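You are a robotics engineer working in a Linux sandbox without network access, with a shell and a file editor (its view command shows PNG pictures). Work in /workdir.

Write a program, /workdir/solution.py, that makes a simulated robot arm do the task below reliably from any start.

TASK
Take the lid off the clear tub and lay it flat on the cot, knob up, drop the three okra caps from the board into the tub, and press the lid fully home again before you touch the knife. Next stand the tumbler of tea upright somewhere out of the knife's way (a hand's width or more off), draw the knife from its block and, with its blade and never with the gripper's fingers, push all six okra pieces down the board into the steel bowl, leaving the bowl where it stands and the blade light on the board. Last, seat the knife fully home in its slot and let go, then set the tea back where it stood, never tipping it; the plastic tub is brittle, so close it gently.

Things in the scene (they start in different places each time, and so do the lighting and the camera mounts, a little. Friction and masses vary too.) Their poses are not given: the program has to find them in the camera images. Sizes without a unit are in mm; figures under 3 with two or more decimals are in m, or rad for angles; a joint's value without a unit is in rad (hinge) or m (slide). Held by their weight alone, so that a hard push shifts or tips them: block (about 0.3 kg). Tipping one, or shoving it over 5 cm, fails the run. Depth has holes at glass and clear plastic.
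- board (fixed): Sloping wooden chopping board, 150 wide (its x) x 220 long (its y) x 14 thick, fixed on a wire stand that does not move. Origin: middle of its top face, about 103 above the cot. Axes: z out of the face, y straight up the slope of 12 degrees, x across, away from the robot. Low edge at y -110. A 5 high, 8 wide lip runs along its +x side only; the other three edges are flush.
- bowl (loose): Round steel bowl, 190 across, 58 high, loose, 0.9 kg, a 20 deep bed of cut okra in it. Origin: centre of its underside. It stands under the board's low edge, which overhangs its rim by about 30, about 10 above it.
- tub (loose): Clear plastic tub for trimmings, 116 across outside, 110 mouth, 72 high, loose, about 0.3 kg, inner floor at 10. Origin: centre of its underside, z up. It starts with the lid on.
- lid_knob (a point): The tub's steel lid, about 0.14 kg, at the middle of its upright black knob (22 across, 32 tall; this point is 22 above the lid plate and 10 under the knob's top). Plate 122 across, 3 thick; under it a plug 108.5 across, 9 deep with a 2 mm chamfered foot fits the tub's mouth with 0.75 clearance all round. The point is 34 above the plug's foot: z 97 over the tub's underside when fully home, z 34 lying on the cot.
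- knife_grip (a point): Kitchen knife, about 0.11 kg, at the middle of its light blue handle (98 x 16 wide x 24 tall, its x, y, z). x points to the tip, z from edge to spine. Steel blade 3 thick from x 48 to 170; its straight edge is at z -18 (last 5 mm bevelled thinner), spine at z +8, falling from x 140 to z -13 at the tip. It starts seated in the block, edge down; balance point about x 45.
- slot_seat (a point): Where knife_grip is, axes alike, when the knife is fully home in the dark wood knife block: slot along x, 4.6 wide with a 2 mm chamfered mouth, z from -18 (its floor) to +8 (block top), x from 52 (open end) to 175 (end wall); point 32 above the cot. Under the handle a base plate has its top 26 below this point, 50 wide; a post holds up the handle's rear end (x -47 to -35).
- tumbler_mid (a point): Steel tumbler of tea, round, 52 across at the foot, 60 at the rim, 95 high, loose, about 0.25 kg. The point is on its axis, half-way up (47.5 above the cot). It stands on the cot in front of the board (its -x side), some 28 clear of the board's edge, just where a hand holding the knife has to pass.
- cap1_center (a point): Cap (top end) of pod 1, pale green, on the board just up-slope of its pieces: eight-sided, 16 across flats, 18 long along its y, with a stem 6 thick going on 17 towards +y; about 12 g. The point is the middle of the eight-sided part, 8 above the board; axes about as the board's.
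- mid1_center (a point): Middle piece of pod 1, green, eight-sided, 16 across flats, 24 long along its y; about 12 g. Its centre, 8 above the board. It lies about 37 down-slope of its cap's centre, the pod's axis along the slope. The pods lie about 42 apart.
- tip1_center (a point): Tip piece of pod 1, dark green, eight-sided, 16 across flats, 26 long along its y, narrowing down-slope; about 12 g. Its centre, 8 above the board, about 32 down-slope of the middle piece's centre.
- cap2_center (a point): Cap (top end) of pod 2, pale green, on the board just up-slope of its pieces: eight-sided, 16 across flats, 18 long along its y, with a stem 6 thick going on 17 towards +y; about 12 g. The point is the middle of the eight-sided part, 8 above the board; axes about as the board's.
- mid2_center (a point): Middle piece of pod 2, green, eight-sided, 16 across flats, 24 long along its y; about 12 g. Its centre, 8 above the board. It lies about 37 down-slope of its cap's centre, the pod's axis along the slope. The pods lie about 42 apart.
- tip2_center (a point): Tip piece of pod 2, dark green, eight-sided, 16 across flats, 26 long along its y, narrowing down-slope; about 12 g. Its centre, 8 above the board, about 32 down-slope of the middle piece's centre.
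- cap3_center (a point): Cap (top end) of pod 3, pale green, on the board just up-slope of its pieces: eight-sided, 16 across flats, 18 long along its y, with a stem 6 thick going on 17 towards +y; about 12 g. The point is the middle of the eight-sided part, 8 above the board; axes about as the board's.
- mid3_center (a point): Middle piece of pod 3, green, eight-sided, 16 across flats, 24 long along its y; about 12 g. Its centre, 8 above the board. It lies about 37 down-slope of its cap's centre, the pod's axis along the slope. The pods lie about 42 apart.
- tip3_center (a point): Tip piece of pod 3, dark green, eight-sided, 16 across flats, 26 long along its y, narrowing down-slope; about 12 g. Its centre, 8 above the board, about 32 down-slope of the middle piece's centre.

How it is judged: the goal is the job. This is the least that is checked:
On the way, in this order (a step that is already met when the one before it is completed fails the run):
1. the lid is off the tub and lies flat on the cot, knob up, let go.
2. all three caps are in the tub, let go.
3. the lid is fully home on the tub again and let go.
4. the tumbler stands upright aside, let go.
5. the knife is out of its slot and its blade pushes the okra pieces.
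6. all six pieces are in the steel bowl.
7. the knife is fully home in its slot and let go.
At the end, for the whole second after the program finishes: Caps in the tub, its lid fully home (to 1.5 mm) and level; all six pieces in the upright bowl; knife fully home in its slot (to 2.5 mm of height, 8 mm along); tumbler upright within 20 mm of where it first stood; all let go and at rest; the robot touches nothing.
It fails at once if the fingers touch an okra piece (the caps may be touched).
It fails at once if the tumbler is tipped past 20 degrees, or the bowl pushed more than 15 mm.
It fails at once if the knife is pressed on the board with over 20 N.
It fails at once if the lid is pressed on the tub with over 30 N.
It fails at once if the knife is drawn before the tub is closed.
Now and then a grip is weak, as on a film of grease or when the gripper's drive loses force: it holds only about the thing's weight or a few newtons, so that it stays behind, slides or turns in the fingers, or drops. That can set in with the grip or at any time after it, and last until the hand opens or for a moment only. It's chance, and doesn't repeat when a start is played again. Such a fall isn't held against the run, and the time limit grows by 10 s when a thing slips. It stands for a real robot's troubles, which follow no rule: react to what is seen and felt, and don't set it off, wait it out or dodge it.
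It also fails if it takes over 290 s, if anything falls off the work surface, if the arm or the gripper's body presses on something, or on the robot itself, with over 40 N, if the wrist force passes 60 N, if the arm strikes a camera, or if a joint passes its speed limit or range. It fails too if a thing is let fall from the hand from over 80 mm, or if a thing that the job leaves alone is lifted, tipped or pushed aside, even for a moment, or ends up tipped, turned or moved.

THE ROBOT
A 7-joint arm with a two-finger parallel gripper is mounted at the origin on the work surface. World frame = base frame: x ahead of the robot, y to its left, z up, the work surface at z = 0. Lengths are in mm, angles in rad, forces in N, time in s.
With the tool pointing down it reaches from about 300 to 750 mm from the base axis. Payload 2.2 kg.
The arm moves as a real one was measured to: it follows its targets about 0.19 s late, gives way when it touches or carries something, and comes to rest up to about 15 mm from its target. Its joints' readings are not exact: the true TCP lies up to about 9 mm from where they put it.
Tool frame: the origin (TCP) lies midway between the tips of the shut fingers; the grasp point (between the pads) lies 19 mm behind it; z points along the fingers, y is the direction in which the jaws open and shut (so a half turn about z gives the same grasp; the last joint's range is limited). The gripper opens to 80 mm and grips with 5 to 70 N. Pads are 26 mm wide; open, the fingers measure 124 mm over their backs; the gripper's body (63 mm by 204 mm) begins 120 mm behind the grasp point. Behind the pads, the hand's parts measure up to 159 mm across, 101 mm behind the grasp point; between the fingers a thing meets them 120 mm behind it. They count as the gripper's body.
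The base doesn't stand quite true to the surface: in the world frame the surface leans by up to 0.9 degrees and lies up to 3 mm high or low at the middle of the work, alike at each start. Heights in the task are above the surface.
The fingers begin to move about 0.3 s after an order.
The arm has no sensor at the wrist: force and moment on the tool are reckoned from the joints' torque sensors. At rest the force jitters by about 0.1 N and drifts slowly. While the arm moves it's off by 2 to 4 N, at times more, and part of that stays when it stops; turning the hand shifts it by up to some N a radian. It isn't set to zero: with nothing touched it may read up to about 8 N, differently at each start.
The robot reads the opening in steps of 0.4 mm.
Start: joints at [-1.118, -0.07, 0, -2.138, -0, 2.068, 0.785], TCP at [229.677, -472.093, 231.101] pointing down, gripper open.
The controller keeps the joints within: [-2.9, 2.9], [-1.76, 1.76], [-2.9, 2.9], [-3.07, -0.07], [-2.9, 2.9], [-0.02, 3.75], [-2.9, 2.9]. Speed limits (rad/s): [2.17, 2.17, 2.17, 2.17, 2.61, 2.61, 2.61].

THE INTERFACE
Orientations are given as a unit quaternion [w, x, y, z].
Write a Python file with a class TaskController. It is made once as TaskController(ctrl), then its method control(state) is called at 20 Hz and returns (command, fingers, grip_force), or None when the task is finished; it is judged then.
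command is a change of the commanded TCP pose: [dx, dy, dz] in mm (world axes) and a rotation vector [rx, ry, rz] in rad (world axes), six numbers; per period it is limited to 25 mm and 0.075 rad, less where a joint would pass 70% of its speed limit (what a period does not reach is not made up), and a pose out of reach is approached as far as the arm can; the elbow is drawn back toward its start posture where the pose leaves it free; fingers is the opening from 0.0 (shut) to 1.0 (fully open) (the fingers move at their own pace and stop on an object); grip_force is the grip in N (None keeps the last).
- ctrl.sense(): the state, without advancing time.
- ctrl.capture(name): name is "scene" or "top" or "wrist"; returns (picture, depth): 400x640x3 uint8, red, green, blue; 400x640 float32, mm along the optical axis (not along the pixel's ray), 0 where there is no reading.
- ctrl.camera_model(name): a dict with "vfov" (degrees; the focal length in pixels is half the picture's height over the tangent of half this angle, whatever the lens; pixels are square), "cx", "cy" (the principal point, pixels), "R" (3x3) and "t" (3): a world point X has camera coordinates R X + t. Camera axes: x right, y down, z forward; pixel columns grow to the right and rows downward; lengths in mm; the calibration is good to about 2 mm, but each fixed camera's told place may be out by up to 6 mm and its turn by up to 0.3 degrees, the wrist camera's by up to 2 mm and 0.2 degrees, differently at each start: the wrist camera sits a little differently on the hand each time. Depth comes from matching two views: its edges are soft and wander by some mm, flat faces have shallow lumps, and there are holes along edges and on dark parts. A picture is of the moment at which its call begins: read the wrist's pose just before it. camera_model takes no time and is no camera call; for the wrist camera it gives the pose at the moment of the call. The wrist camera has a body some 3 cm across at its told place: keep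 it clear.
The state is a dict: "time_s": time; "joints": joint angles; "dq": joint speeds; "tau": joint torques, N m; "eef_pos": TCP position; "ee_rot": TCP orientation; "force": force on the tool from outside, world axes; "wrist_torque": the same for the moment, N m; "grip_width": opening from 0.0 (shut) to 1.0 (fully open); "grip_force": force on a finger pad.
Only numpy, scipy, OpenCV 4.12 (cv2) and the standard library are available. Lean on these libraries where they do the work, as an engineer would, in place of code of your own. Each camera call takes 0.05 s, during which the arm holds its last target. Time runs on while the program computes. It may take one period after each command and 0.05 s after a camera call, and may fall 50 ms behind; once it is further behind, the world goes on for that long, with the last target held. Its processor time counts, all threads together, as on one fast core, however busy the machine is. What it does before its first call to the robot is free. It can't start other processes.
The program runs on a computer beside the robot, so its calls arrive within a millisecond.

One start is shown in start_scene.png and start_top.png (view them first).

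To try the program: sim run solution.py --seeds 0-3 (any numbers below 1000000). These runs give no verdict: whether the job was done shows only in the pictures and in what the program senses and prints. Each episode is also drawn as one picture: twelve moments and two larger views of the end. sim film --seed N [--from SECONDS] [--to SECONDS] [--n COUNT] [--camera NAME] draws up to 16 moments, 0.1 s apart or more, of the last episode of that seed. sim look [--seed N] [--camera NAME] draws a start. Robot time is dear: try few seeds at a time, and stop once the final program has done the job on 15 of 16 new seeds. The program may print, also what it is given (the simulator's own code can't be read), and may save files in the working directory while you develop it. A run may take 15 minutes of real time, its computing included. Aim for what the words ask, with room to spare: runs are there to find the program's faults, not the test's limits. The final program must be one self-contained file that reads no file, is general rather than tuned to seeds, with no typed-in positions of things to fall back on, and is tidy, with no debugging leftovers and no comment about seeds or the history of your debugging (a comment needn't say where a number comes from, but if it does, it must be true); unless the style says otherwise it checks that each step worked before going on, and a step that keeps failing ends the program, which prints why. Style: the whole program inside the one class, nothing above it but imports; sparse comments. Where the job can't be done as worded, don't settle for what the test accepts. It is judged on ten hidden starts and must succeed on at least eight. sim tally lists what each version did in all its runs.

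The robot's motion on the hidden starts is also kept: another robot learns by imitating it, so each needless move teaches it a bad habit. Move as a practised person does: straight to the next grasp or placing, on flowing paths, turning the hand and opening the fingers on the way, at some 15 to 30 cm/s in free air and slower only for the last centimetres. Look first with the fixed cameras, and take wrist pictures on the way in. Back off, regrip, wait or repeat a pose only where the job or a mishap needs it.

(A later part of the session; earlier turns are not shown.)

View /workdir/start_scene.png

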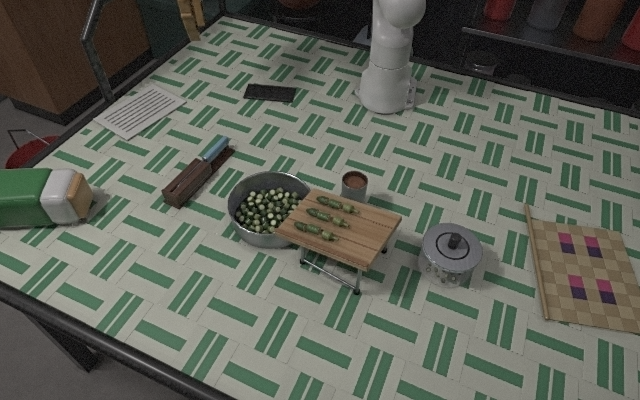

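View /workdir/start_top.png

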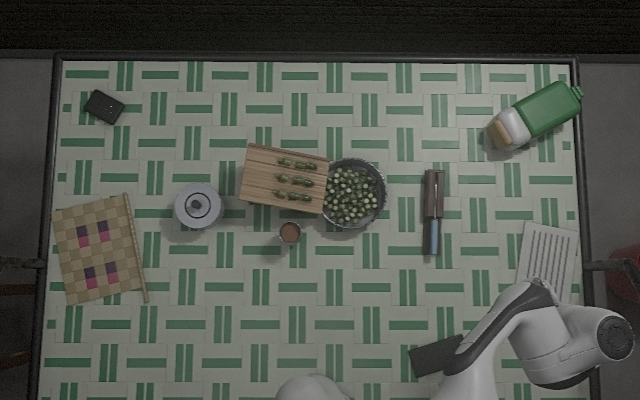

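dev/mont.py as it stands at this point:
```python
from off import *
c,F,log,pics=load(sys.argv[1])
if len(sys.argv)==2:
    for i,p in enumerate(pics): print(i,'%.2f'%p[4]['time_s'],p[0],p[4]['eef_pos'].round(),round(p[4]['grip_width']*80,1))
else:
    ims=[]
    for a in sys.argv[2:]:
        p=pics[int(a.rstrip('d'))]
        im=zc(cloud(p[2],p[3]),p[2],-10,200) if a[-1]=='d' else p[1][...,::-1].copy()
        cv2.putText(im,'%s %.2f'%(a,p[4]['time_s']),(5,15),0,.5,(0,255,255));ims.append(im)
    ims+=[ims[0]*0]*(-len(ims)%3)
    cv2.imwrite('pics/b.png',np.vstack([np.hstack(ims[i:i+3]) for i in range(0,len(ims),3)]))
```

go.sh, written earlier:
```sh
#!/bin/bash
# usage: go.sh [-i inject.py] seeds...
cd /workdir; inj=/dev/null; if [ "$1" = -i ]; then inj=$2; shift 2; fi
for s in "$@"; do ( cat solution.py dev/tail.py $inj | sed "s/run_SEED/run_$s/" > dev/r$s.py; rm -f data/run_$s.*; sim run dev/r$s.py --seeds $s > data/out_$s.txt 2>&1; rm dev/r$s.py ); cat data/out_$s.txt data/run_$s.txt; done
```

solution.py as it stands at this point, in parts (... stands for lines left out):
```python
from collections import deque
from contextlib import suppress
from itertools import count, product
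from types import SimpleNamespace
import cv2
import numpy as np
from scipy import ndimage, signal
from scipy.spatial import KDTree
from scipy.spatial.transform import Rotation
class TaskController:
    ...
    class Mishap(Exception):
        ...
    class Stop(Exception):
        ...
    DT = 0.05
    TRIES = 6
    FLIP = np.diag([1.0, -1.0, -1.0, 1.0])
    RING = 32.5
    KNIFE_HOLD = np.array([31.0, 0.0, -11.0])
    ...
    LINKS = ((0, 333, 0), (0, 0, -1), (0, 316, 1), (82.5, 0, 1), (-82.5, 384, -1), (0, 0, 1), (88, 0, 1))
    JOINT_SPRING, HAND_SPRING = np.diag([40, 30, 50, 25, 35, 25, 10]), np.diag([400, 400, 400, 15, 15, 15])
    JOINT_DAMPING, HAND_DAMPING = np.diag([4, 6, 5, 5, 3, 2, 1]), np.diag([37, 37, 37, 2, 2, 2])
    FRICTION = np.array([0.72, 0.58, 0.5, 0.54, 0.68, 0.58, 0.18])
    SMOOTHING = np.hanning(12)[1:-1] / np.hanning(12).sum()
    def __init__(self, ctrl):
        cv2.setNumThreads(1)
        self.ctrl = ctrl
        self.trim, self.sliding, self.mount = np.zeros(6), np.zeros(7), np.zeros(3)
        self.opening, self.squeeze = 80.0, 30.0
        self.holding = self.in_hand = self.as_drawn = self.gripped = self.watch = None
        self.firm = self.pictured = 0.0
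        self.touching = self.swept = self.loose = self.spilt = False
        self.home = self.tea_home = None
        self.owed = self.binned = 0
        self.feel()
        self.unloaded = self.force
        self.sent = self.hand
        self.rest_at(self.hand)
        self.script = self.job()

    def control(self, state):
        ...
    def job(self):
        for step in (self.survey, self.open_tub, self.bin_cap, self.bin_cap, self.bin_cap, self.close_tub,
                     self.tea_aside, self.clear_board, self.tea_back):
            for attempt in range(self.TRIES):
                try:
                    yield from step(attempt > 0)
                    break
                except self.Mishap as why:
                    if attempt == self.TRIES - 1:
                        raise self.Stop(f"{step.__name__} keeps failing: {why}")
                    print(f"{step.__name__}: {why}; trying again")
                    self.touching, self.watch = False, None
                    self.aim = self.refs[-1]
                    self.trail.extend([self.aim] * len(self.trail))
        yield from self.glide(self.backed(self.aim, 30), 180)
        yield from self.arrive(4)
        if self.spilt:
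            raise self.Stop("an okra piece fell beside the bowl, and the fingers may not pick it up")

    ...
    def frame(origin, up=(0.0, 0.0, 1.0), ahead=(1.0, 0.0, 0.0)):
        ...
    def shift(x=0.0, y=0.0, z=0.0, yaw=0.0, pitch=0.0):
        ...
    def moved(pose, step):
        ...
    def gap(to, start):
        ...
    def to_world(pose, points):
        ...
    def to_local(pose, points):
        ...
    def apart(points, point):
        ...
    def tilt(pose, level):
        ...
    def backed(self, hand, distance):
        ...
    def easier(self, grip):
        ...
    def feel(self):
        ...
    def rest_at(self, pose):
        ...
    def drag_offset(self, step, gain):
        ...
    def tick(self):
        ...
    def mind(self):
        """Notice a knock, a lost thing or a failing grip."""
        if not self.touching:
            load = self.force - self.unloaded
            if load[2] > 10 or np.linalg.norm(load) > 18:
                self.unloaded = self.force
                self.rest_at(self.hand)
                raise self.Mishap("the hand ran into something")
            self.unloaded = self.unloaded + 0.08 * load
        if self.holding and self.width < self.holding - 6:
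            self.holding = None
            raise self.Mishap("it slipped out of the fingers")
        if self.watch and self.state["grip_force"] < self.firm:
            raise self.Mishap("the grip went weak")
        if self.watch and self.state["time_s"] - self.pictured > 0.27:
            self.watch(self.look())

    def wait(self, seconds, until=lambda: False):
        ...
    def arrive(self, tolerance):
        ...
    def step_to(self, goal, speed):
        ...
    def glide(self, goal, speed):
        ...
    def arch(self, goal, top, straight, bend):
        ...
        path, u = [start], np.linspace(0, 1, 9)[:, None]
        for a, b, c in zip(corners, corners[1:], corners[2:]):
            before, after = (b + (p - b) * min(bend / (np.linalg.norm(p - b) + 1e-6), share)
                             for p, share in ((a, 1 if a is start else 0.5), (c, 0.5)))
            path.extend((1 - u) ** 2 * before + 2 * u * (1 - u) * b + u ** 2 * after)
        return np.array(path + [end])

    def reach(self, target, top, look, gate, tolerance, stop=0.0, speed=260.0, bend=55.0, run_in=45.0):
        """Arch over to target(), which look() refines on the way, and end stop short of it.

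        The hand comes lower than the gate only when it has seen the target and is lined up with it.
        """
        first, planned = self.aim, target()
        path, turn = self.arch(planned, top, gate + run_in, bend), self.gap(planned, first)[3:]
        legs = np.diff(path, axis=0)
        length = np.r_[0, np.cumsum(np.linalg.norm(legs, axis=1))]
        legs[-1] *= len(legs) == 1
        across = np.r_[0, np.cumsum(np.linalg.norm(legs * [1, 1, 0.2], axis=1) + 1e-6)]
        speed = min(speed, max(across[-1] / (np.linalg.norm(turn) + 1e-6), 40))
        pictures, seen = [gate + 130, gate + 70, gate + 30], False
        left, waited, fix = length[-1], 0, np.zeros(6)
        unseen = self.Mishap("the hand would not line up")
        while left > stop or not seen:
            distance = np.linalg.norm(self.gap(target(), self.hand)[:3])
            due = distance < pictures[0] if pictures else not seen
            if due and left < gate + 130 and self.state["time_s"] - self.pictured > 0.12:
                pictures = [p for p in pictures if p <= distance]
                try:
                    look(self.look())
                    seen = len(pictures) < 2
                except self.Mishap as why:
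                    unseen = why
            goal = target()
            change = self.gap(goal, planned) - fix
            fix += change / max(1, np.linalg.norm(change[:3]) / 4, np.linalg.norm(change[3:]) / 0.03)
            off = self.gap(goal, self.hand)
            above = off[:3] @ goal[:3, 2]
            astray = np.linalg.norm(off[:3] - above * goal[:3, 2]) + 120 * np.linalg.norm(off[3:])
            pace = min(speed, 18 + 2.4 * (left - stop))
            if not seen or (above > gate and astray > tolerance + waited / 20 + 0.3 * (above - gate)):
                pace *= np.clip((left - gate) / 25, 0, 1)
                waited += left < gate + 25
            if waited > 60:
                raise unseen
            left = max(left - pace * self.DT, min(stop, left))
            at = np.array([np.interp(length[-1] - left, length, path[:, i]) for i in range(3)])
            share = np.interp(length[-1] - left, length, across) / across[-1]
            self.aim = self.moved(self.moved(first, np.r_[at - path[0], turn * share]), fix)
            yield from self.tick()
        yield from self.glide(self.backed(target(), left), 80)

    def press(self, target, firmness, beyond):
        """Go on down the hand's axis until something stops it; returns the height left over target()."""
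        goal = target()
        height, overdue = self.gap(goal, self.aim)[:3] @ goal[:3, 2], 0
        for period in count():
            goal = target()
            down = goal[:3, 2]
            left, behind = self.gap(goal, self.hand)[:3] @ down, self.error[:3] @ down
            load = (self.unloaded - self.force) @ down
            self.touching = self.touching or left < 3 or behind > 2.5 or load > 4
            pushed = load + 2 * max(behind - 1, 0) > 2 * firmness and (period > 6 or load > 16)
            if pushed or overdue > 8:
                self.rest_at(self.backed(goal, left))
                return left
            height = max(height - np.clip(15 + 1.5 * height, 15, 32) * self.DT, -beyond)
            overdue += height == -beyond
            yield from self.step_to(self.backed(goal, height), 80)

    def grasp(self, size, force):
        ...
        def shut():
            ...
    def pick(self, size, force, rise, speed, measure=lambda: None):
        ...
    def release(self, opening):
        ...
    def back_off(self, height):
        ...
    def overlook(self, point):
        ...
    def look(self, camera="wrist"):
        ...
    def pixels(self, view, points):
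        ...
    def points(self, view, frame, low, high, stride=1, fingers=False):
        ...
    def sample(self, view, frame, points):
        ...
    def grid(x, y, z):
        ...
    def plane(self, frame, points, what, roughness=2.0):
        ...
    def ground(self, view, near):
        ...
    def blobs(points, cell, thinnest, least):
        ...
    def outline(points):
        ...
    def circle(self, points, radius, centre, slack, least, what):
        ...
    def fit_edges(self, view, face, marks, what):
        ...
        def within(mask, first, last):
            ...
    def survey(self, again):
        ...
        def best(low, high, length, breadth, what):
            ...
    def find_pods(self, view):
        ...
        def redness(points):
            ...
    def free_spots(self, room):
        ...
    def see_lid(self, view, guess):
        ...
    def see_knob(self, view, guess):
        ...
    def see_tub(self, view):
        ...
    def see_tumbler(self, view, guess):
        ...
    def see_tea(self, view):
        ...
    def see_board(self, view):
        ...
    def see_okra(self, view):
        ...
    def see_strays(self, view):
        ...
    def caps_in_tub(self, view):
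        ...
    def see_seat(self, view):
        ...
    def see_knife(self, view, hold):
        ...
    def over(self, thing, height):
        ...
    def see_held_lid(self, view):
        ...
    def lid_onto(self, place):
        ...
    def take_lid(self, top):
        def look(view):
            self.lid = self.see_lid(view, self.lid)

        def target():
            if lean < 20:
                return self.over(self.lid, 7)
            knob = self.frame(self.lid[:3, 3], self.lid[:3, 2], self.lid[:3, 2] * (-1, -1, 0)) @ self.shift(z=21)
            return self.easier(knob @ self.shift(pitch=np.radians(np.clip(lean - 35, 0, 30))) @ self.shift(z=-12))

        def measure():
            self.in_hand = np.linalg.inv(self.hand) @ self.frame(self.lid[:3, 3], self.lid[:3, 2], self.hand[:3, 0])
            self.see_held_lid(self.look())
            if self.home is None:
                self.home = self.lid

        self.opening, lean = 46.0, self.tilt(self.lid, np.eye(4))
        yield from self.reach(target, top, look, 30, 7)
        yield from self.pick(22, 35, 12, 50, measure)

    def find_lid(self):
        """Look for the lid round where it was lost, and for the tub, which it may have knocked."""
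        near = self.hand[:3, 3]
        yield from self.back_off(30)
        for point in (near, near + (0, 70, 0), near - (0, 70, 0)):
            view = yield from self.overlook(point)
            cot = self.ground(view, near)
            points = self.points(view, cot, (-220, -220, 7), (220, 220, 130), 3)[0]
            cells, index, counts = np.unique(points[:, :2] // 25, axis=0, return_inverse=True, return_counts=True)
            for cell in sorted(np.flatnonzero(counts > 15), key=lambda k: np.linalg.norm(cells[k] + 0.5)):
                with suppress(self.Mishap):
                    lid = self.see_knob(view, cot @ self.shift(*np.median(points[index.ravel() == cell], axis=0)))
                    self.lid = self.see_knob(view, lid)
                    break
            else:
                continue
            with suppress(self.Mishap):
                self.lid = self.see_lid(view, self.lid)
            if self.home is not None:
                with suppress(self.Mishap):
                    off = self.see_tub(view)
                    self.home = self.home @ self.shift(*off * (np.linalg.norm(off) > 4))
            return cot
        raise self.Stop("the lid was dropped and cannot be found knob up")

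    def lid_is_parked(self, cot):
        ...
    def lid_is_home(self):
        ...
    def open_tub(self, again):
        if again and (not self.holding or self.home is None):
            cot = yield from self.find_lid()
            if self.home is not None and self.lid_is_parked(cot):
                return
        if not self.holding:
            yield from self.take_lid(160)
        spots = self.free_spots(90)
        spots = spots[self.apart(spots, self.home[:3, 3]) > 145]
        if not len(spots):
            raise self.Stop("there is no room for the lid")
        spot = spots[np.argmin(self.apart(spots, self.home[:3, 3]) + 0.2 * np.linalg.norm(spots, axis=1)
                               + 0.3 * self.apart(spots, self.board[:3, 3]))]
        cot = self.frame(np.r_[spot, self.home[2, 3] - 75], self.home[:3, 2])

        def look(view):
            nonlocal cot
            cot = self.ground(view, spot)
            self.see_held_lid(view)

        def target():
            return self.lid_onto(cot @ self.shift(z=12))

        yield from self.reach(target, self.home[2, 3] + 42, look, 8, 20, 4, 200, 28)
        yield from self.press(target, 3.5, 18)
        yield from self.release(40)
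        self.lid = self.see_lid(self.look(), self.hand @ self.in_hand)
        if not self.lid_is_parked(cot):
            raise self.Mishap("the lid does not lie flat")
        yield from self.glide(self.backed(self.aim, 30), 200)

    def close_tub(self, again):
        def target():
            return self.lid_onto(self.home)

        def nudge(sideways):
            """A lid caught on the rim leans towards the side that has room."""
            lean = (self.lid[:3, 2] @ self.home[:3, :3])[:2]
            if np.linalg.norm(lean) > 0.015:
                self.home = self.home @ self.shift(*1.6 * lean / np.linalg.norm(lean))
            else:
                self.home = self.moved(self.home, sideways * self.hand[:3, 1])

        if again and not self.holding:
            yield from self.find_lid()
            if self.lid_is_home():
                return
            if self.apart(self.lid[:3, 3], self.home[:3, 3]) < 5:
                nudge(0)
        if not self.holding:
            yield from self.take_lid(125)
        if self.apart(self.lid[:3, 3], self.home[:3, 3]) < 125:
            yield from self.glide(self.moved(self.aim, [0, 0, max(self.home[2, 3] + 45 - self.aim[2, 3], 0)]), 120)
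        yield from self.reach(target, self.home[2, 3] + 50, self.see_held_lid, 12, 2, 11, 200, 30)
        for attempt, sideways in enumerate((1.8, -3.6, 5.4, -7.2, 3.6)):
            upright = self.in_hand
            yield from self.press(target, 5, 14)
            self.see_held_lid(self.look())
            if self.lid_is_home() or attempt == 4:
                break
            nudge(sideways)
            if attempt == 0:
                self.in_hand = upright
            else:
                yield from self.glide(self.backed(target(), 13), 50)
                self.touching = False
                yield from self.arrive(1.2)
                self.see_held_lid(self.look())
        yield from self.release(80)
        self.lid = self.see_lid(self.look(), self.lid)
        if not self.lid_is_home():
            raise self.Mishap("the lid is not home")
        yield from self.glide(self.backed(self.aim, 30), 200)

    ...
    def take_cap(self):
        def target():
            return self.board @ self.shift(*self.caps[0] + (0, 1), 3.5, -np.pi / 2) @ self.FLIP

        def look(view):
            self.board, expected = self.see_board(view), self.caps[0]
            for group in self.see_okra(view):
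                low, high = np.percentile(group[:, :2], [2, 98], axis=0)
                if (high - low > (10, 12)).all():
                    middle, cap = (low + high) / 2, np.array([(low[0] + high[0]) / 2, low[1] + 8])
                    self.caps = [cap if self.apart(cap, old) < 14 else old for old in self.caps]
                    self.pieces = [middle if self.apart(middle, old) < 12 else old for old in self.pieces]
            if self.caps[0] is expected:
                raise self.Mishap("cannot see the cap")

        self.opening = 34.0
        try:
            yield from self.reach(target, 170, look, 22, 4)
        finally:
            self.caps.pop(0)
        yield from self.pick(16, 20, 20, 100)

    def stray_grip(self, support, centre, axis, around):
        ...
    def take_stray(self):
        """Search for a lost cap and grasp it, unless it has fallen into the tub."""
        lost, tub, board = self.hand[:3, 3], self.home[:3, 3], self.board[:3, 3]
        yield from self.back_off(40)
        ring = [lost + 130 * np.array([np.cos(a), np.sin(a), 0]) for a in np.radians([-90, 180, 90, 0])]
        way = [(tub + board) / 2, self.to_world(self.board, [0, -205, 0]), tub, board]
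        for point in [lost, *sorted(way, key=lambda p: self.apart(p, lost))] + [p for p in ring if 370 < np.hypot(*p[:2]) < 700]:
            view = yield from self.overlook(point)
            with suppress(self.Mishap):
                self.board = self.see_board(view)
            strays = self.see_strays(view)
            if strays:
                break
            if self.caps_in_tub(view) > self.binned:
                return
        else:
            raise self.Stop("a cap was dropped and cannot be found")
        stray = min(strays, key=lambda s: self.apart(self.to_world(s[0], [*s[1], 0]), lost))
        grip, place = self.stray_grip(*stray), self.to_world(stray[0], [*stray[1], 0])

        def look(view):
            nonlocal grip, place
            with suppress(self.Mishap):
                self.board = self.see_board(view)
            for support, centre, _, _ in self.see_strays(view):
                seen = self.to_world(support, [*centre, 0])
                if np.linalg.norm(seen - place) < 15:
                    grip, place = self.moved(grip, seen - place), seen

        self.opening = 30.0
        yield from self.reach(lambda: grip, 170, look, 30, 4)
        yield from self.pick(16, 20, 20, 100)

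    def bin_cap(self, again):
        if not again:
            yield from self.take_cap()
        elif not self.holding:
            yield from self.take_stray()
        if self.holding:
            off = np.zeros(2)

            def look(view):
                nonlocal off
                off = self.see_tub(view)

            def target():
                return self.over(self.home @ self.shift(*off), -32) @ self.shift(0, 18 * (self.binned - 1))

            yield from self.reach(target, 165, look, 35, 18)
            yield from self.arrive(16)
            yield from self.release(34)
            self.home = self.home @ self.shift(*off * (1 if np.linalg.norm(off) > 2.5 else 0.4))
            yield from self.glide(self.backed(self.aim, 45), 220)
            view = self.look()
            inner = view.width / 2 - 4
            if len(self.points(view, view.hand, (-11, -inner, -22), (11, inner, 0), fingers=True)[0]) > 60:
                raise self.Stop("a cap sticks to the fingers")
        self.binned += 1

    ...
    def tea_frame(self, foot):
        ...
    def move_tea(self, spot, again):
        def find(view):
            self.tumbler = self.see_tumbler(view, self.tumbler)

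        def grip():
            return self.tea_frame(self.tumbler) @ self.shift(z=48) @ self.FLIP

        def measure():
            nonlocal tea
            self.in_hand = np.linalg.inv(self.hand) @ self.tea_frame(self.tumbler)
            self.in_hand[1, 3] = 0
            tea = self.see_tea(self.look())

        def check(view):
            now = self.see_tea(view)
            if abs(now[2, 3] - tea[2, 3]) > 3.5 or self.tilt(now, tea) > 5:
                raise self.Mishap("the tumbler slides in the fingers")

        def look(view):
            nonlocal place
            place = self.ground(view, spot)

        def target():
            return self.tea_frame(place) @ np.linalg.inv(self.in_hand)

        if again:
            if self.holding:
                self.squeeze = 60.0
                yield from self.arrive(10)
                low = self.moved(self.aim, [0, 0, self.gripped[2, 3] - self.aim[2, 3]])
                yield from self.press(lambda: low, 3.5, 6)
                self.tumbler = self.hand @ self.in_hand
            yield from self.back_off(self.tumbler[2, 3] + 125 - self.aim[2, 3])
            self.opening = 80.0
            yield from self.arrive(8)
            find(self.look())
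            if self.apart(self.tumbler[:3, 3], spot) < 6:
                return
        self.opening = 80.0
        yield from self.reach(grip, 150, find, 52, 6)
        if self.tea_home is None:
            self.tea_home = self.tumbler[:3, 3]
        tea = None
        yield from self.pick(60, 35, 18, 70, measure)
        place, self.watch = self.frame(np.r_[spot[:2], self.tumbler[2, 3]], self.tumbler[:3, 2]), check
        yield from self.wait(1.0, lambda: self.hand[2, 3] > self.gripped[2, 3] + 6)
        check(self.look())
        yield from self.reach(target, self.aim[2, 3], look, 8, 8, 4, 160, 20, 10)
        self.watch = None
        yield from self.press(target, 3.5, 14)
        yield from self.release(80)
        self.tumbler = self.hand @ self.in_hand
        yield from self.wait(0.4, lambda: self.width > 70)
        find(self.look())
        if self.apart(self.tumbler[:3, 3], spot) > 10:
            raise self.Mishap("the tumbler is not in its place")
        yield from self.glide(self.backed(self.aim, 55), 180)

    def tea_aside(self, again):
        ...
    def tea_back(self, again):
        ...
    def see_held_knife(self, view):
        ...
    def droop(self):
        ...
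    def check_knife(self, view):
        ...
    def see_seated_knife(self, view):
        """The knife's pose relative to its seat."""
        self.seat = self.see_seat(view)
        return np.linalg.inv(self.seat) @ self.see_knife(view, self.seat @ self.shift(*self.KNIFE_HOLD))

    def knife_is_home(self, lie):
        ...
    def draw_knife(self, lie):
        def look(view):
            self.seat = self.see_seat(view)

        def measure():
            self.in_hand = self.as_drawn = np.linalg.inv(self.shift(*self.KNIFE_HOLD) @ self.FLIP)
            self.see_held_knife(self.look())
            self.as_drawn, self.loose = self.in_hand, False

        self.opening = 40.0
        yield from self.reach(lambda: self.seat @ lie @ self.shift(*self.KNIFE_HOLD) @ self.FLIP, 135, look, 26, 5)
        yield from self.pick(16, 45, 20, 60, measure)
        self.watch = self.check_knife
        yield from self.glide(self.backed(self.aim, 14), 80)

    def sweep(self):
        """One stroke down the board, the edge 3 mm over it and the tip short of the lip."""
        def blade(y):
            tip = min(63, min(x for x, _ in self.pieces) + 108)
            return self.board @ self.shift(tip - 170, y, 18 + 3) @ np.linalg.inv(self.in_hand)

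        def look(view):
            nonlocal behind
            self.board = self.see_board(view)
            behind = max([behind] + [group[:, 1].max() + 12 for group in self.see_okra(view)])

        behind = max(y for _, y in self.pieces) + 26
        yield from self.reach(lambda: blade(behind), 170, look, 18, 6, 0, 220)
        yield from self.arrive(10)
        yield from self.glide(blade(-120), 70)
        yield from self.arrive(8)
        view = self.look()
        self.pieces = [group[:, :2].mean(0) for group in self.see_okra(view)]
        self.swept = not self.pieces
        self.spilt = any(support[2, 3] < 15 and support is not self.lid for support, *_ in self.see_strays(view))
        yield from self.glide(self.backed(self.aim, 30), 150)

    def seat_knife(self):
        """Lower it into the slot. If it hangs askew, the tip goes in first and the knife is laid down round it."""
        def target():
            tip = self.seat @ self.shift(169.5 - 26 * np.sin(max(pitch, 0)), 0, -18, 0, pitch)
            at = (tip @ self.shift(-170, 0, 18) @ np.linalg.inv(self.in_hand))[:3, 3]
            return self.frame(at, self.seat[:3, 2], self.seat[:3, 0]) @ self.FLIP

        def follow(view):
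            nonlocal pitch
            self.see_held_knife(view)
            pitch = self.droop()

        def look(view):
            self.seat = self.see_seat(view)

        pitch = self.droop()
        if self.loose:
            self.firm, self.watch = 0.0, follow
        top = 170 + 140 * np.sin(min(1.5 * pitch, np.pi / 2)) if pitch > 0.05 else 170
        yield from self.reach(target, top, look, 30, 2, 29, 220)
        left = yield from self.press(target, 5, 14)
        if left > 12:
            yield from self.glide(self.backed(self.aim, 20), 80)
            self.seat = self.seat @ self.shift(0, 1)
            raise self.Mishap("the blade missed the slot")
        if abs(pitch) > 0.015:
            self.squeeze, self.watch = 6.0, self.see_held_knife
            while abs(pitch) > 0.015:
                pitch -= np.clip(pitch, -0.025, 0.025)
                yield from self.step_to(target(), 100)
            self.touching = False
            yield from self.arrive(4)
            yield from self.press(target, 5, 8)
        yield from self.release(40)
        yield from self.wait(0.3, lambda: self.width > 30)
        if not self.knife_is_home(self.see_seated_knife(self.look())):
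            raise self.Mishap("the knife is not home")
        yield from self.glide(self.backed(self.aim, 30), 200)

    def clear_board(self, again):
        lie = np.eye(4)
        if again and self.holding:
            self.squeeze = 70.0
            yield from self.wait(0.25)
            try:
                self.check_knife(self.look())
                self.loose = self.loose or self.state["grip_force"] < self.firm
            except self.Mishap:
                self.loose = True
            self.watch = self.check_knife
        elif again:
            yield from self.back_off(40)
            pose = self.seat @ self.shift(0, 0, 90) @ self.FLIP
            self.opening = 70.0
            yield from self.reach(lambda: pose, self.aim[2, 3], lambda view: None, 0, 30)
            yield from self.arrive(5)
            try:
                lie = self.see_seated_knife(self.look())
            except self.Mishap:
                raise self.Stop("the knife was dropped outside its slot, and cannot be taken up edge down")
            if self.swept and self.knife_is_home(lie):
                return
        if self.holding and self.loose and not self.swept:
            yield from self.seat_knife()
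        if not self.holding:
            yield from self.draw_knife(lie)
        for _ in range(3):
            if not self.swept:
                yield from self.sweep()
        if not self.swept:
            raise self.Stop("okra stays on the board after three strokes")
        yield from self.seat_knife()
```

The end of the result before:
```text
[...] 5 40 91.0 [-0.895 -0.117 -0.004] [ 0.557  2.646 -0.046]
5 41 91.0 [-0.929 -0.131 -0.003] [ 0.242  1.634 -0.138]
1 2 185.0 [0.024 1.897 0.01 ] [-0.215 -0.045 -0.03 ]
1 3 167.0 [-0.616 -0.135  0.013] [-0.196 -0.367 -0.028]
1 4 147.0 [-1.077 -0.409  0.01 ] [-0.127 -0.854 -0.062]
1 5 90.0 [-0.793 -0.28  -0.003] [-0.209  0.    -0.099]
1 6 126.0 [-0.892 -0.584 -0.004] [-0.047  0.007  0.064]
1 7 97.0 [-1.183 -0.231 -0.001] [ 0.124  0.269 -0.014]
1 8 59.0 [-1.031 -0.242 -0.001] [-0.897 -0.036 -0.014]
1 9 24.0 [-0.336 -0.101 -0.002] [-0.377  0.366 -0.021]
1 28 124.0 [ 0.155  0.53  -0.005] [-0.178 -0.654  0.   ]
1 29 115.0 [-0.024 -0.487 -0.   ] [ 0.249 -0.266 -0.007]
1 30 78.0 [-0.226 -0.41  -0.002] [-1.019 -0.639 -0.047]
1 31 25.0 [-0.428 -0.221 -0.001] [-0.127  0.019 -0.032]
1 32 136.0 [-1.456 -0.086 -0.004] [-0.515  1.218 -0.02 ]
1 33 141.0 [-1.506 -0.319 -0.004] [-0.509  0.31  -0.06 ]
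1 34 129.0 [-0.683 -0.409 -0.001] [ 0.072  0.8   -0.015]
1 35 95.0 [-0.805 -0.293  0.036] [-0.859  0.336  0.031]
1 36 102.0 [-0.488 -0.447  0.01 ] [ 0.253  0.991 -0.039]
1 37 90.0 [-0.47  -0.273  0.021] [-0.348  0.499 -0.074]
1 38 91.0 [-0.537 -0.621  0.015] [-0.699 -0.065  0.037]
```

```bash
cd /workdir; mk(){ cat dev/i_base.py > dev/$1.py; echo "PLAN=$2" >> dev/$1.py; }
mk iB "[('open_tub',lambda s,p,d,h:h>3,23,.2),('close_tub',lambda s,p,d,h:h>75,23,.2),('sweep',lambda s,p,d,h:h>70,15.6,.1)]"
mk iC "[('bin_cap',lambda s,p,d,h:d>130,18,.2),('seat_knife',lambda s,p,d,h:d<250,15.7,.2),('tea_back',lambda s,p,d,h:d>25,61,.15)]"
(dev/go.sh -i dev/iC.py 10 > data/A.txt &  dev/go.sh -i dev/iB.py 9 > data/B.txt; wait); cat data/A.txt data/B.txt
```

```text
seed 10: ran (84.57 s, 0.42 s of it while the program computed)
  peaks (forces smoothed over 0.04 s; joint_speed as a share of its limit): {'wrist_N': 7.99, 'joint_speed': 0.42}
seed 10 drawn, picture: /workdir/pics/film_26_10.png
1 run
3.55   grasp 18.84 [-0.797 -0.345  0.091]
6.60   press left -0.72 err [0.358 0.143] F [-1.321  0.982  5.705]
10.80   grasp 13.26 [ 0.187 -0.279 -0.414]
12.00 INJECT bin_cap
12.30   FORCE DIP 1.07
12.75 bin_cap: it slipped out of the fingers; trying again
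19.30   grasp 12.91 [-0.21  -0.638 -0.472]
26.15   grasp 13.26 [-0.172 -0.024  0.123]
33.70   grasp 13.26 [-0.067 -0.156 -0.236]
40.20   grasp 18.84 [-0.449 -0.602 -0.743]
43.80   press left 0.05 err [ 0.441 -0.004] F [-1.068  0.728  4.696]
43.80   lid [-0.055 -0.483  0.119] 0.15
44.25   lid [-0.028 -0.495  0.174] 0.03
48.60   grasp 56.51 [ 0.436 -0.003 -0.798]
52.00   press left 0.16 err [0.111 0.443] F [-1.923  0.976  5.918]
56.85   grasp 13.60 [-0.094 -0.059 -0.245]
64.12 INJECT seat_knife
64.42   FORCE DIP 10.26
64.47 clear_board: the grip went weak; trying again
64.47   FORCE DIP 4.31
68.12   press left 0.58 err [-0.042  0.342] F [-4.207 -0.824  8.251]
68.67   knife [-0.794 -0.485 -0.008]
73.03   grasp 56.51 [-0.1   -1.248 -0.862]
74.28 INJECT tea_back
74.58   FORCE DIP 0.87
74.62 tea_back: the grip went weak; trying again
75.22   press left 18.61 err [-0.141  1.418] F [-1.307 -1.3    5.55 ]
75.22   tea off [-26.107 -22.092]
78.62   grasp 55.46 [ 0.147 -0.308 -0.681]
81.38   press left 0.45 err [-0.606 -0.398] F [ 0.703 -0.069  4.384]
81.38   tea off [0.624 0.421]
seed 9: ran (99.95 s, 0.2 s of it while the program computed)
  peaks (forces smoothed over 0.04 s; joint_speed as a share of its limit): {'wrist_N': 6.56, 'joint_speed': 0.59}
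seed 9 drawn, picture: /workdir/pics/film_27_9.png
1 run
5.40   grasp 18.84 [-0.422  0.26   2.301]
5.95 INJECT open_tub
6.25   FORCE DIP 2.02
6.30   FORCE DIP 0.00
6.60 open_tub: it slipped out of the fingers; trying again
15.85   grasp 18.84 [-2.421  1.212  1.443]
22.15   press left -0.66 err [-0.25  -1.344] F [-0.23  -1.615  4.332]
26.00   grasp 13.26 [-0.113  0.061 -0.484]
32.55   grasp 13.26 [-1.53  -0.435 -0.258]
39.25   grasp 13.26 [-1.219 -0.307 -0.329]
45.30   grasp 18.84 [ 0.226 -0.065 -0.72 ]
46.30 INJECT close_tub
46.60   FORCE DIP 2.02
46.65   FORCE DIP 0.00
46.95 close_tub: it slipped out of the fingers; trying again
50.40   lid [ 44.236 -62.982 -13.504] 69.09
56.40   grasp 18.84 [-0.42   0.25  -0.167]
61.35   press left 5.47 err [-3.543 -2.547] F [-0.61  -2.797  5.337]
61.35   lid [-0.039  4.709  6.386] 0.77
62.00   press left 5.23 err [-5.08  -3.673] F [ 1.606 -1.973  5.438]
62.00   lid [-0.172  6.678  6.229] 1.37
64.40   press left -1.69 err [ 0.884 -1.985] F [ 0.155 -2.326  2.546]
64.40   lid [-2.195  0.123 -0.728] 0.04
64.85   lid [-2.828  0.086 -1.53 ] 0.83
68.70   grasp 56.51 [-0.069 -0.262 -1.099]
72.20   press left 0.59 err [ 0.367 -0.343] F [-1.889  0.565  3.714]
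77.35   grasp 13.60 [-0.068 -0.267 -0.457]
78.50 INJECT sweep
78.80   FORCE DIP 10.52
78.85 clear_board: the grip went weak; trying again
78.85   FORCE DIP 5.07
88.06   press left 0.27 err [-0.233 -0.32 ] F [-1.88   0.944  5.195]
88.61   knife [-0.931 -0.18  -0.004]
93.51   grasp 56.51 [ 0.552  0.229 -0.827]
96.96   press left -0.23 err [-0.479 -0.17 ] F [-0.949  1.208  4.285]
96.96   tea off [0.475 0.198]
```

```bash
cd /workdir; python3 - <<'E'
s=open('solution.py').read()
def rep(a,b,n=1):
    global s
    assert s.count(a)>=1,a
    s=s.replace(a,b)
rep('''            yield from self.take_lid(160)
        spots''','''            yield from self.take_lid(160)
        yield from self.park_lid()

    def park_lid(self):
        spots''')
rep('''            yield from self.take_lid(125)
''','''            yield from self.take_lid(125)
        if self.tilt(self.in_hand, self.FLIP) > 12:
            yield from self.park_lid()
            yield from self.take_lid(0)
''')
open('solution.py','w').write(s)
E
cat > dev/skip.py <<'E'
def _skip(s,again):
    s.home=s.lid; yield from ()
for _n in ('open_tub','bin_cap','close_tub','tea_back'): setattr(TaskController,_n,_skip)
def _w(f):
    def g(s,v):
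        f(s,v); a=s.gap(s.FLIP@s.in_hand,np.eye(4))
        if abs(a[4])>.03 or abs(a[2]-11)>3: print('  held',a[[0,2,4]],s.hand[:3,3].round())
    return g
TaskController.see_held_knife=_w(_Base.see_held_knife)
E
mk(){ cat dev/i_base.py dev/skip.py > dev/$1.py; echo "PLAN=$2" >> dev/$1.py; }
mk iB "[('sweep',lambda s,p,d,h:h>70,15.85,.25),('seat_knife',lambda s,p,d,h:s.swept and d<250,15.9,.35)]"
mk iC "[('clear_board',lambda s,p,d,h:h>2,15.95,.35),('sweep',lambda s,p,d,h:d>200,15.92,.15)]"
(dev/go.sh -i dev/iC.py 10 > data/A.txt &  dev/go.sh -i dev/iB.py 9 > data/B.txt; wait); cat data/A.txt data/B.txt
```

```text
seed 10: ran (45.78 s, 0.33 s of it while the program computed)
  peaks (forces smoothed over 0.04 s; joint_speed as a share of its limit): {'wrist_N': 7.76, 'joint_speed': 0.27}
seed 10 drawn, picture: /workdir/pics/film_29_10.png
1 run
4.65   grasp 56.51 [ 0.627  0.217 -0.313]
8.00   press left 0.22 err [-0.099  0.032] F [-1.986  1.547  4.675]
12.55   grasp 13.60 [ 0.33   0.167 -0.395]
12.60   FORCE DIP 8.15
13.85   grasp 13.26 [-0.584  0.088  1.019]
14.35 INJECT clear_board
14.65   FORCE DIP 11.30
14.70 clear_board: the grip went weak; trying again
14.70   FORCE DIP 2.73
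14.75   FORCE DIP 0.34
15.20 clear_board: it slipped out of the fingers; trying again
19.05   grasp 13.26 [-0.072 -0.212 -0.424]
21.35 INJECT sweep
21.65   FORCE DIP 11.43
21.70 clear_board: the grip went weak; trying again
21.70   FORCE DIP 3.00
21.75   FORCE DIP 0.66
22.00   FORCE DIP 28.68
22.05   FORCE DIP 24.23
22.55   held [-30.866  10.779   0.031] [523. 104. 170.]
23.15   held [-30.783  10.764   0.035] [473. 227. 171.]
23.45   held [-30.551  10.743   0.074] [452. 289. 172.]
24.15   held [-30.649  14.016   0.224] [432. 346.  92.]
24.60   held [-31.321  18.091   0.379] [433. 345.  75.]
24.90   held [-30.797  18.715   0.413] [434. 346.  81.]
25.20   held [-29.975  19.552   0.437] [442. 345.  93.]
25.50   held [-30.639  19.576   0.438] [445. 343.  94.]
25.80   held [-30.225  18.996   0.442] [444. 343.  88.]
26.10   held [-30.029  19.605   0.446] [446. 342.  82.]
26.40   held [-30.344  18.308   0.426] [446. 343.  81.]
26.70   held [-30.136  18.59    0.416] [446. 343.  78.]
26.80   press left -4.45 err [-3.484  1.027] F [-1.613  0.108  3.317]
27.00   held [-30.867  17.704   0.383] [446. 344.  74.]
27.30   held [-31.358  17.86    0.375] [445. 344.  73.]
27.60   held [-31.203  14.101   0.261] [439. 344.  59.]
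27.90   held [-31.474   9.364   0.093] [437. 344.  38.]
28.20   held [-31.121   7.4     0.022] [436. 344.  28.]
28.50   held [-31.079   6.914   0.013] [436. 345.  27.]
28.80   held [-31.535   7.223   0.005] [436. 345.  25.]
28.90   press left -0.28 err [-1.751  0.819] F [-0.989 -0.402  4.355]
29.40   knife [ 1.323 -1.122 -0.014]
31.30   grasp 13.26 [-0.034  0.448 -0.265]
42.77   press left 0.48 err [-0.3    0.369] F [-3.117 -0.947  8.445]
43.32   knife [ 0.837 -1.01  -0.014]
seed 9: ran (42.44 s, 0.14 s of it while the program computed)
  peaks (forces smoothed over 0.04 s; joint_speed as a share of its limit): {'wrist_N': 12.48, 'joint_speed': 0.31}
seed 9 drawn, picture: /workdir/pics/film_28_9.png
1 run
4.55   grasp 56.86 [ 0.068  0.207 -0.223]
8.20   press left 0.44 err [0.451 0.381] F [-3.02  -0.039  4.162]
13.35   grasp 13.60 [ 0.101 -0.263 -0.453]
14.50 INJECT sweep
14.80   FORCE DIP 9.04
14.85 clear_board: the grip went weak; trying again
14.85   FORCE DIP 2.84
15.10   held [-30.567  11.705   0.216] [ 481. -276.  172.]
15.40   held [-30.483  12.199   0.221] [ 480. -273.  171.]
15.85   held [-29.966  11.875   0.22 ] [ 470. -317.  205.]
16.15   held [-29.928  11.613   0.216] [ 460. -343.  160.]
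16.75   held [-29.974  11.693   0.215] [ 461. -346.  105.]
17.05   held [-29.893  11.827   0.217] [ 462. -346.   94.]
17.35   held [-30.446  12.05    0.219] [ 463. -346.   87.]
17.65   held [-30.002  11.87    0.218] [ 463. -346.   77.]
17.95   held [-29.995  11.054   0.208] [ 464. -346.   68.]
18.25   held [-30.363  12.442   0.219] [ 463. -346.   63.]
18.55   held [-30.456  10.921   0.198] [ 463. -346.   60.]
18.80   press left -2.55 err [ 0.031 -0.429] F [-1.651  2.529  4.278]
18.85   held [-30.356  10.133   0.179] [ 464. -346.   58.]
19.15   held [-30.09    9.511   0.157] [ 463. -346.   55.]
19.45   held [-30.281   9.413   0.123] [ 463. -346.   49.]
19.75   held [-29.777   6.094   0.004] [ 462. -346.   34.]
20.05   held [-30.476   6.425   0.005] [ 462. -346.   33.]
20.35   held [-29.899   5.689  -0.007] [ 462. -346.   32.]
20.45   press left -0.61 err [-0.612 -0.944] F [-1.454  1.512  4.138]
20.95   knife [-0.727 -0.331 -0.005]
22.90   grasp 13.60 [ 0.42   0.014 -0.723]
30.67 INJECT seat_knife
30.97   FORCE DIP 8.82
31.02 clear_board: the grip went weak; trying again
31.02   FORCE DIP 2.45
31.47 clear_board: it slipped out of the fingers; trying again
33.92   knife [39.441 -5.188  0.022]
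35.17 clear_board: the hand ran into something; trying again
36.87   knife [39.513 -6.631  0.009]
38.07 clear_board: the hand ran into something; trying again
39.77   knife [39.559 -6.183  0.027]
40.97 Stopped: clear_board keeps failing: the hand ran into something
```

```bash
cd /workdir; python3 dev/mont.py 9 -6 -2 -1; sim film --seed 9 --from 30.8 --to 32.3 --n 8
```

View /workdir/pics/b.png

```text
picture: /workdir/pics/part_0_9.png
```

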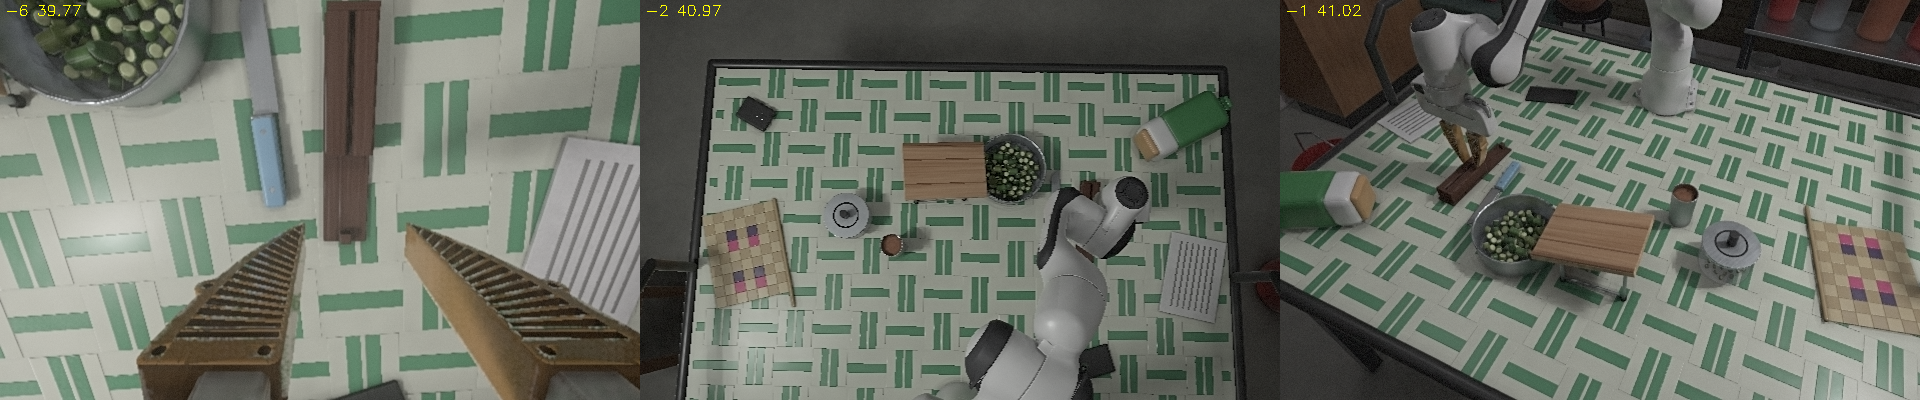

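```bash
cd /workdir; python3 - <<'E'
s=open('solution.py').read()
def rep(a,b,n=1):
    global s
    assert s.count(a)>=1,a
    s=s.replace(a,b)
rep('''        return np.linalg.inv(self.seat) @ self.see_knife(view, self.seat @ self.shift(*self.KNIFE_HOLD))
''','''        knife = self.see_knife(view, self.seat @ self.shift(*self.KNIFE_HOLD))
        colour = self.points(view, knife, (-49, -9, 6), (49, 9, 17))[1]
        if np.sum(colour[:, 2] > 1.08 * colour[:, 0]) < 40:
            raise self.Mishap("cannot see the knife in its slot")
        return np.linalg.inv(self.seat) @ knife
''')
rep("self.touching = self.swept =","self.pressing = self.touching = self.swept =")
rep("self.touching, self.watch = False, None","self.pressing, self.touching, self.watch = False, False, None")
rep("        if not self.touching:\n            load","        if not (self.touching or self.pressing):\n            load")
rep("        height, overdue = self.gap(goal, self.aim)[:3] @ goal[:3, 2], 0\n","        height, overdue, self.pressing = self.gap(goal, self.aim)[:3] @ goal[:3, 2], 0, True\n")
rep("                self.rest_at(self.backed(goal, left))\n","                self.rest_at(self.backed(goal, left))\n                self.pressing, self.touching = False, True\n")
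rep("    def reach(self, target, top, look, gate, tolerance, stop=0.0, speed=260.0, bend=55.0, run_in=45.0):","    def reach(self, target, top, look, gate, tolerance, opening=None, stop=0.0, speed=260.0, bend=55.0, run_in=45.0):")
rep('''            due = distance''','''            if opening and (distance < gate + 60 or np.linalg.norm(self.gap(first, self.hand)[:2]) > 25):
                self.opening = opening
            due = distance''')
rep("self.opening, lean = 46.0, self.tilt(self.lid, np.eye(4))\n        yield from self.reach(target, top, look, 30, 7)","lean = self.tilt(self.lid, np.eye(4))\n        yield from self.reach(target, top, look, gate=30, tolerance=7, opening=46)")
rep("look, 8, 20, 4, 200, 28)","look, gate=8, tolerance=20, stop=4, speed=200, bend=28)")
rep("self.see_held_lid, 12, 2, 11, 200, 30)","self.see_held_lid,\n                              gate=12, tolerance=2, stop=11, speed=200, bend=30)")
rep("        self.opening = 34.0\n","");rep("170, look, 22, 4)","170, look, gate=22, tolerance=4, opening=34)")
rep("        self.opening = 30.0\n","");rep("170, look, 30, 4)","170, look, gate=30, tolerance=4, opening=30)")
rep("165, look, 35, 18)","165, look, gate=35, tolerance=18)")
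rep("        self.opening = 80.0\n        yield from self.reach(grip, 150, find, 52, 6)","        yield from self.reach(grip, 150, find, gate=52, tolerance=6, opening=80)")
rep("look, 8, 8, 4, 160, 20, 10)","look, gate=8, tolerance=8, stop=4, speed=160, bend=20, run_in=10)")
rep("        self.opening = 40.0\n        yield from self.reach(lambda: self.seat @ lie @ self.shift(*self.KNIFE_HOLD) @ self.FLIP, 135, look, 26, 5)","        yield from self.reach(lambda: self.seat @ lie @ self.shift(*self.KNIFE_HOLD) @ self.FLIP, 140, look,\n                              gate=26, tolerance=5, opening=40)")
rep("170, look, 18, 6, 0, 220)","170, look, gate=18, tolerance=6, speed=220)")
rep("top, look, 30, 2, 29, 220)","top, look, gate=30, tolerance=2, stop=29, speed=220)")
rep('''            self.opening = 70.0
            yield from self.reach(lambda: pose, self.aim[2, 3], lambda view: None, 0, 30)''','''            yield from self.reach(lambda: pose, self.aim[2, 3], lambda view: None, gate=0, tolerance=30, opening=70)''')
rep("self.pick(22, 35, 12, 50, measure)","self.pick(22, 35, 16, 55, measure)")
rep("self.shift(169.5 - 26 * np.sin(max(pitch, 0)), 0, -18, 0, pitch)","self.shift(169 - 26 * np.sin(max(pitch, 0)), self.slot_offset, -18, 0, pitch)")
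rep("            self.seat = self.seat @ self.shift(0, 1)\n","            self.slot_offset = 1.5 - self.slot_offset if self.slot_offset <= 0 else -self.slot_offset\n")
rep("self.firm = self.pictured = 0.0","self.firm = self.pictured = self.slot_offset = 0.0")
rep('''        self.spilt = any(support[2, 3] < 15 and support is not self.lid for support, *_ in self.see_strays(view))
''','''        with suppress(self.Mishap):
            self.spilt = any(support[2, 3] < self.seat[2, 3] - 22 for support, *_ in self.see_strays(view))
''')
rep('''            yield from self.back_off(self.tumbler[2, 3] + 125 - self.aim[2, 3])
            self.opening = 80.0
            yield from self.arrive(8)
            find(self.look())
            if self.apart(self.tumbler[:3, 3], spot) < 6:
                return
''','''            yield from self.back_off(max(self.tumbler[2, 3] + 125 - self.aim[2, 3], 0))
            yield from self.arrive(15)
            yield from self.release(80)
            yield from self.wait(1.0, lambda: self.width > 78)
            with suppress(self.Mishap):
                find(self.look())
                if self.apart(self.tumbler[:3, 3], spot) < 6:
                    return
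''')
open('solution.py','w').write(s)
E
cat > dev/surv.py <<'E'
def _job(s):
    yield from s.survey(False)
    import sys; sys.stdout.write(' '.join(str(s.gap(x,np.eye(4))[[0,1,5]].round(2)) for x in (s.board,s.lid,s.tumbler,s.seat))+str(np.array(s.caps).ravel())+str([len(s.free_spots(90))])+str(s.mount[1].round(1))+'\n')
TaskController.job=_job
E
cat solution.py dev/surv.py > dev/s.py; sim run dev/s.py --seeds 100-129 | grep -v -e peaks -e printed -e 'ran ('
```

```text
    [ 6.1496e+02  5.5070e+01 -1.5000e-01] [ 539.12 -329.5     0.  ] [480.91  54.28   0.  ] [3.9579e+02 3.1094e+02 1.3000e-01][-43.   7.   0.   7.  42.   7.][500]0.6
    [6.2596e+02 5.0130e+01 3.0000e-02] [533.47 327.46   0.  ] [490.37  41.75   0.  ] [ 4.2631e+02 -3.5635e+02  6.0000e-02][-42.   5.  -1.   5.  41.   4.][625]0.4
    [ 5.9434e+02  6.9320e+01 -7.0000e-02] [ 567.39 -319.33    0.  ] [463.84  46.34   0.  ] [4.0833e+02 3.4251e+02 5.0000e-02][-43.   4.   0.   5.  43.   5.][522]1.5
    [5.9609e+02 5.0320e+01 1.1000e-01] [ 526.4  -340.59    0.  ] [467.86  30.6    0.  ] [4.2109e+02 3.1675e+02 1.8000e-01][-41.   5.   1.   5.  42.   6.][464]-0.1
    [ 6.1251e+02  7.5300e+01 -1.2000e-01] [ 531.2  -345.57    0.  ] [484.04  85.97   0.  ] [4.0284e+02 3.3880e+02 5.0000e-02][-42.   4.   2.   4.  43.   4.][502]0.8
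    [ 6.1643e+02  9.5020e+01 -2.0000e-02] [543.74 323.13   0.  ] [488.59  61.79   0.  ] [ 4.2932e+02 -3.4232e+02  9.0000e-02][-41.   6.   2.   8.  44.   8.][610]-1.1
    [ 6.2468e+02  2.6810e+01 -1.0000e-02] [ 522.15 -334.74    0.  ] [492.17  12.31   0.  ] [3.8384e+02 3.3728e+02 5.0000e-02][-41.   8.   1.   8.  44.   7.][601]0.2
    [6.0935e+02 5.0260e+01 7.0000e-02] [509.3  305.26   0.  ] [478.07   5.69   0.  ] [ 4.4263e+02 -3.5000e+02 -9.0000e-02][-43.   4.   1.   4.  44.   6.][493]0.4
    [ 6.1758e+02  6.2750e+01 -4.0000e-02] [ 523.51 -347.89    0.  ] [485.51  44.48   0.  ] [4.0918e+02 3.0463e+02 1.4000e-01][-41.   6.   1.   5.  44.   7.][512]1.0
    [ 6.044e+02  7.190e+01 -5.000e-02] [521.44 327.87   0.  ] [466.27  39.26   0.  ] [ 4.3531e+02 -3.2278e+02 -9.0000e-02][-42.   5.   0.   4.  42.   3.][467]-1.3
    [6.1422e+02 6.0160e+01 1.0000e-02] [506.93 308.65   0.  ] [486.72  42.17   0.  ] [ 4.2336e+02 -3.5522e+02  8.0000e-02][-40.   5.   1.   3.  42.   4.][522]0.8
    [5.8513e+02 3.3690e+01 5.0000e-02] [536.83 306.     0.  ] [452.51  -3.     0.  ] [ 4.4016e+02 -3.6517e+02  7.0000e-02][-43.   5.  -1.   5.  40.   4.][515]0.5
    [ 5.8391e+02  8.7690e+01 -1.5000e-01] [ 539.17 -339.5     0.  ] [452.26  94.81   0.  ] [4.2359e+02 3.3544e+02 1.9000e-01][-41.   7.   1.   7.  43.   6.][376]-0.3
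    [5.8726e+02 4.0340e+01 5.0000e-02] [ 552.24 -325.17    0.  ] [457.01   0.6    0.  ] [ 4.1610e+02  3.4655e+02 -1.8000e-01][-41.   6.   0.   7.  42.   5.][454]0.8
    [6.0712e+02 3.0340e+01 6.0000e-02] [495.69 324.54   0.  ] [481.37  -9.53   0.  ] [ 4.3581e+02 -3.6132e+02  1.9000e-01][-43.   5.   1.   8.  44.   7.][530]0.4
    [6.1109e+02 6.1530e+01 1.0000e-01] [ 541.71 -337.87    0.  ] [477.7   16.47   0.  ] [3.9246e+02 3.0358e+02 2.0000e-01][-41.   5.   0.   5.  42.   6.][490]1.0
    [5.8505e+02 8.9450e+01 1.4000e-01] [ 526.37 -313.34    0.  ] [454.99  54.63   0.  ] [ 3.8871e+02  3.6140e+02 -1.0000e-02][-42.   6.   0.   7.  42.   7.][461]2.1
    [ 6.1606e+02  4.3730e+01 -5.0000e-02] [510.66 311.29   0.  ] [486.92  16.26   0.  ] [ 4.2773e+02 -3.3225e+02  2.0000e-02][-39.   4.   2.   5.  44.   6.][512]0.4
    [ 6.2369e+02  8.5340e+01 -8.0000e-02] [ 541.11 -337.36    0.  ] [484.98  85.5    0.  ] [4.2445e+02 3.1450e+02 1.8000e-01][-43.   7.  -1.   7.  41.   7.][529]1.1
    [ 6.2189e+02  8.0100e+01 -1.1000e-01] [538.51 319.66   0.  ] [489.93  70.01   0.  ] [ 4.1512e+02 -3.3313e+02 -1.2000e-01][-42.   6.   0.   5.  43.   6.][550]0.3
    [6.2241e+02 2.6200e+01 5.0000e-02] [ 534.3  -346.36    0.  ] [496.8  -16.92   0.  ] [ 4.0832e+02  3.2489e+02 -8.0000e-02][-42.   4.   2.   5.  42.   5.][640]1.6
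    [6.0315e+02 4.1800e+01 3.0000e-02] [ 535.42 -332.45    0.  ] [476.6   -3.22   0.  ] [4.1211e+02 3.3719e+02 4.0000e-02][-41.   7.   1.   7.  42.   8.][544]-0.2
    [ 6.122e+02  3.617e+01 -1.000e-01] [ 534.5  -356.32    0.  ] [482.22  40.47   0.  ] [ 4.0984e+02  3.5457e+02 -1.6000e-01][-41.   6.   1.   7.  42.   7.][563]0.5
    [ 6.1557e+02  3.5760e+01 -1.1000e-01] [515.39 345.35   0.  ] [482.02  24.22   0.  ] [ 4.3870e+02 -3.4789e+02  2.7000e-01][-41.   6.   1.   6.  42.   8.][532]1.1
    [6.3043e+02 7.6150e+01 8.0000e-02] [ 548.69 -336.27    0.  ] [505.01  36.26   0.  ] [ 4.0566e+02  3.6934e+02 -1.5000e-01][-42.   6.   1.   6.  44.   6.][725]0.3
    [ 6.1909e+02  5.6630e+01 -1.0000e-01] [ 515.42 -351.07    0.  ] [488.25  55.33   0.  ] [4.1165e+02 3.0214e+02 1.2000e-01][-44.   7.   0.   7.  40.   7.][526]0.0
    [5.7731e+02 8.3950e+01 1.4000e-01] [ 528.93 -354.68    0.  ] [450.28  50.64   0.  ] [3.8778e+02 3.0835e+02 2.0000e-02][-40.   6.   1.   5.  45.   7.][417]1.7
    [5.8344e+02 4.3940e+01 1.3000e-01] [ 533.03 -335.5     0.  ] [465.17  -9.49   0.  ] [ 4.0131e+02  3.5929e+02 -8.0000e-02][-41.   5.   0.   6.  43.   6.][501]1.2
    [ 6.0926e+02  6.0620e+01 -3.0000e-02] [515.87 342.16   0.  ] [477.11  44.77   0.  ] [ 4.1435e+02 -3.0938e+02 -8.0000e-02][-43.   4.  -1.   4.  43.   4.][456]-0.2
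    [5.9192e+02 4.5850e+01 1.3000e-01] [ 542.23 -326.34    0.  ] [466.78 -11.23   0.  ] [ 4.2583e+02  3.2744e+02 -1.5000e-01][-43.   4.   0.   4.  43.   5.][508]1.7
30 run
```

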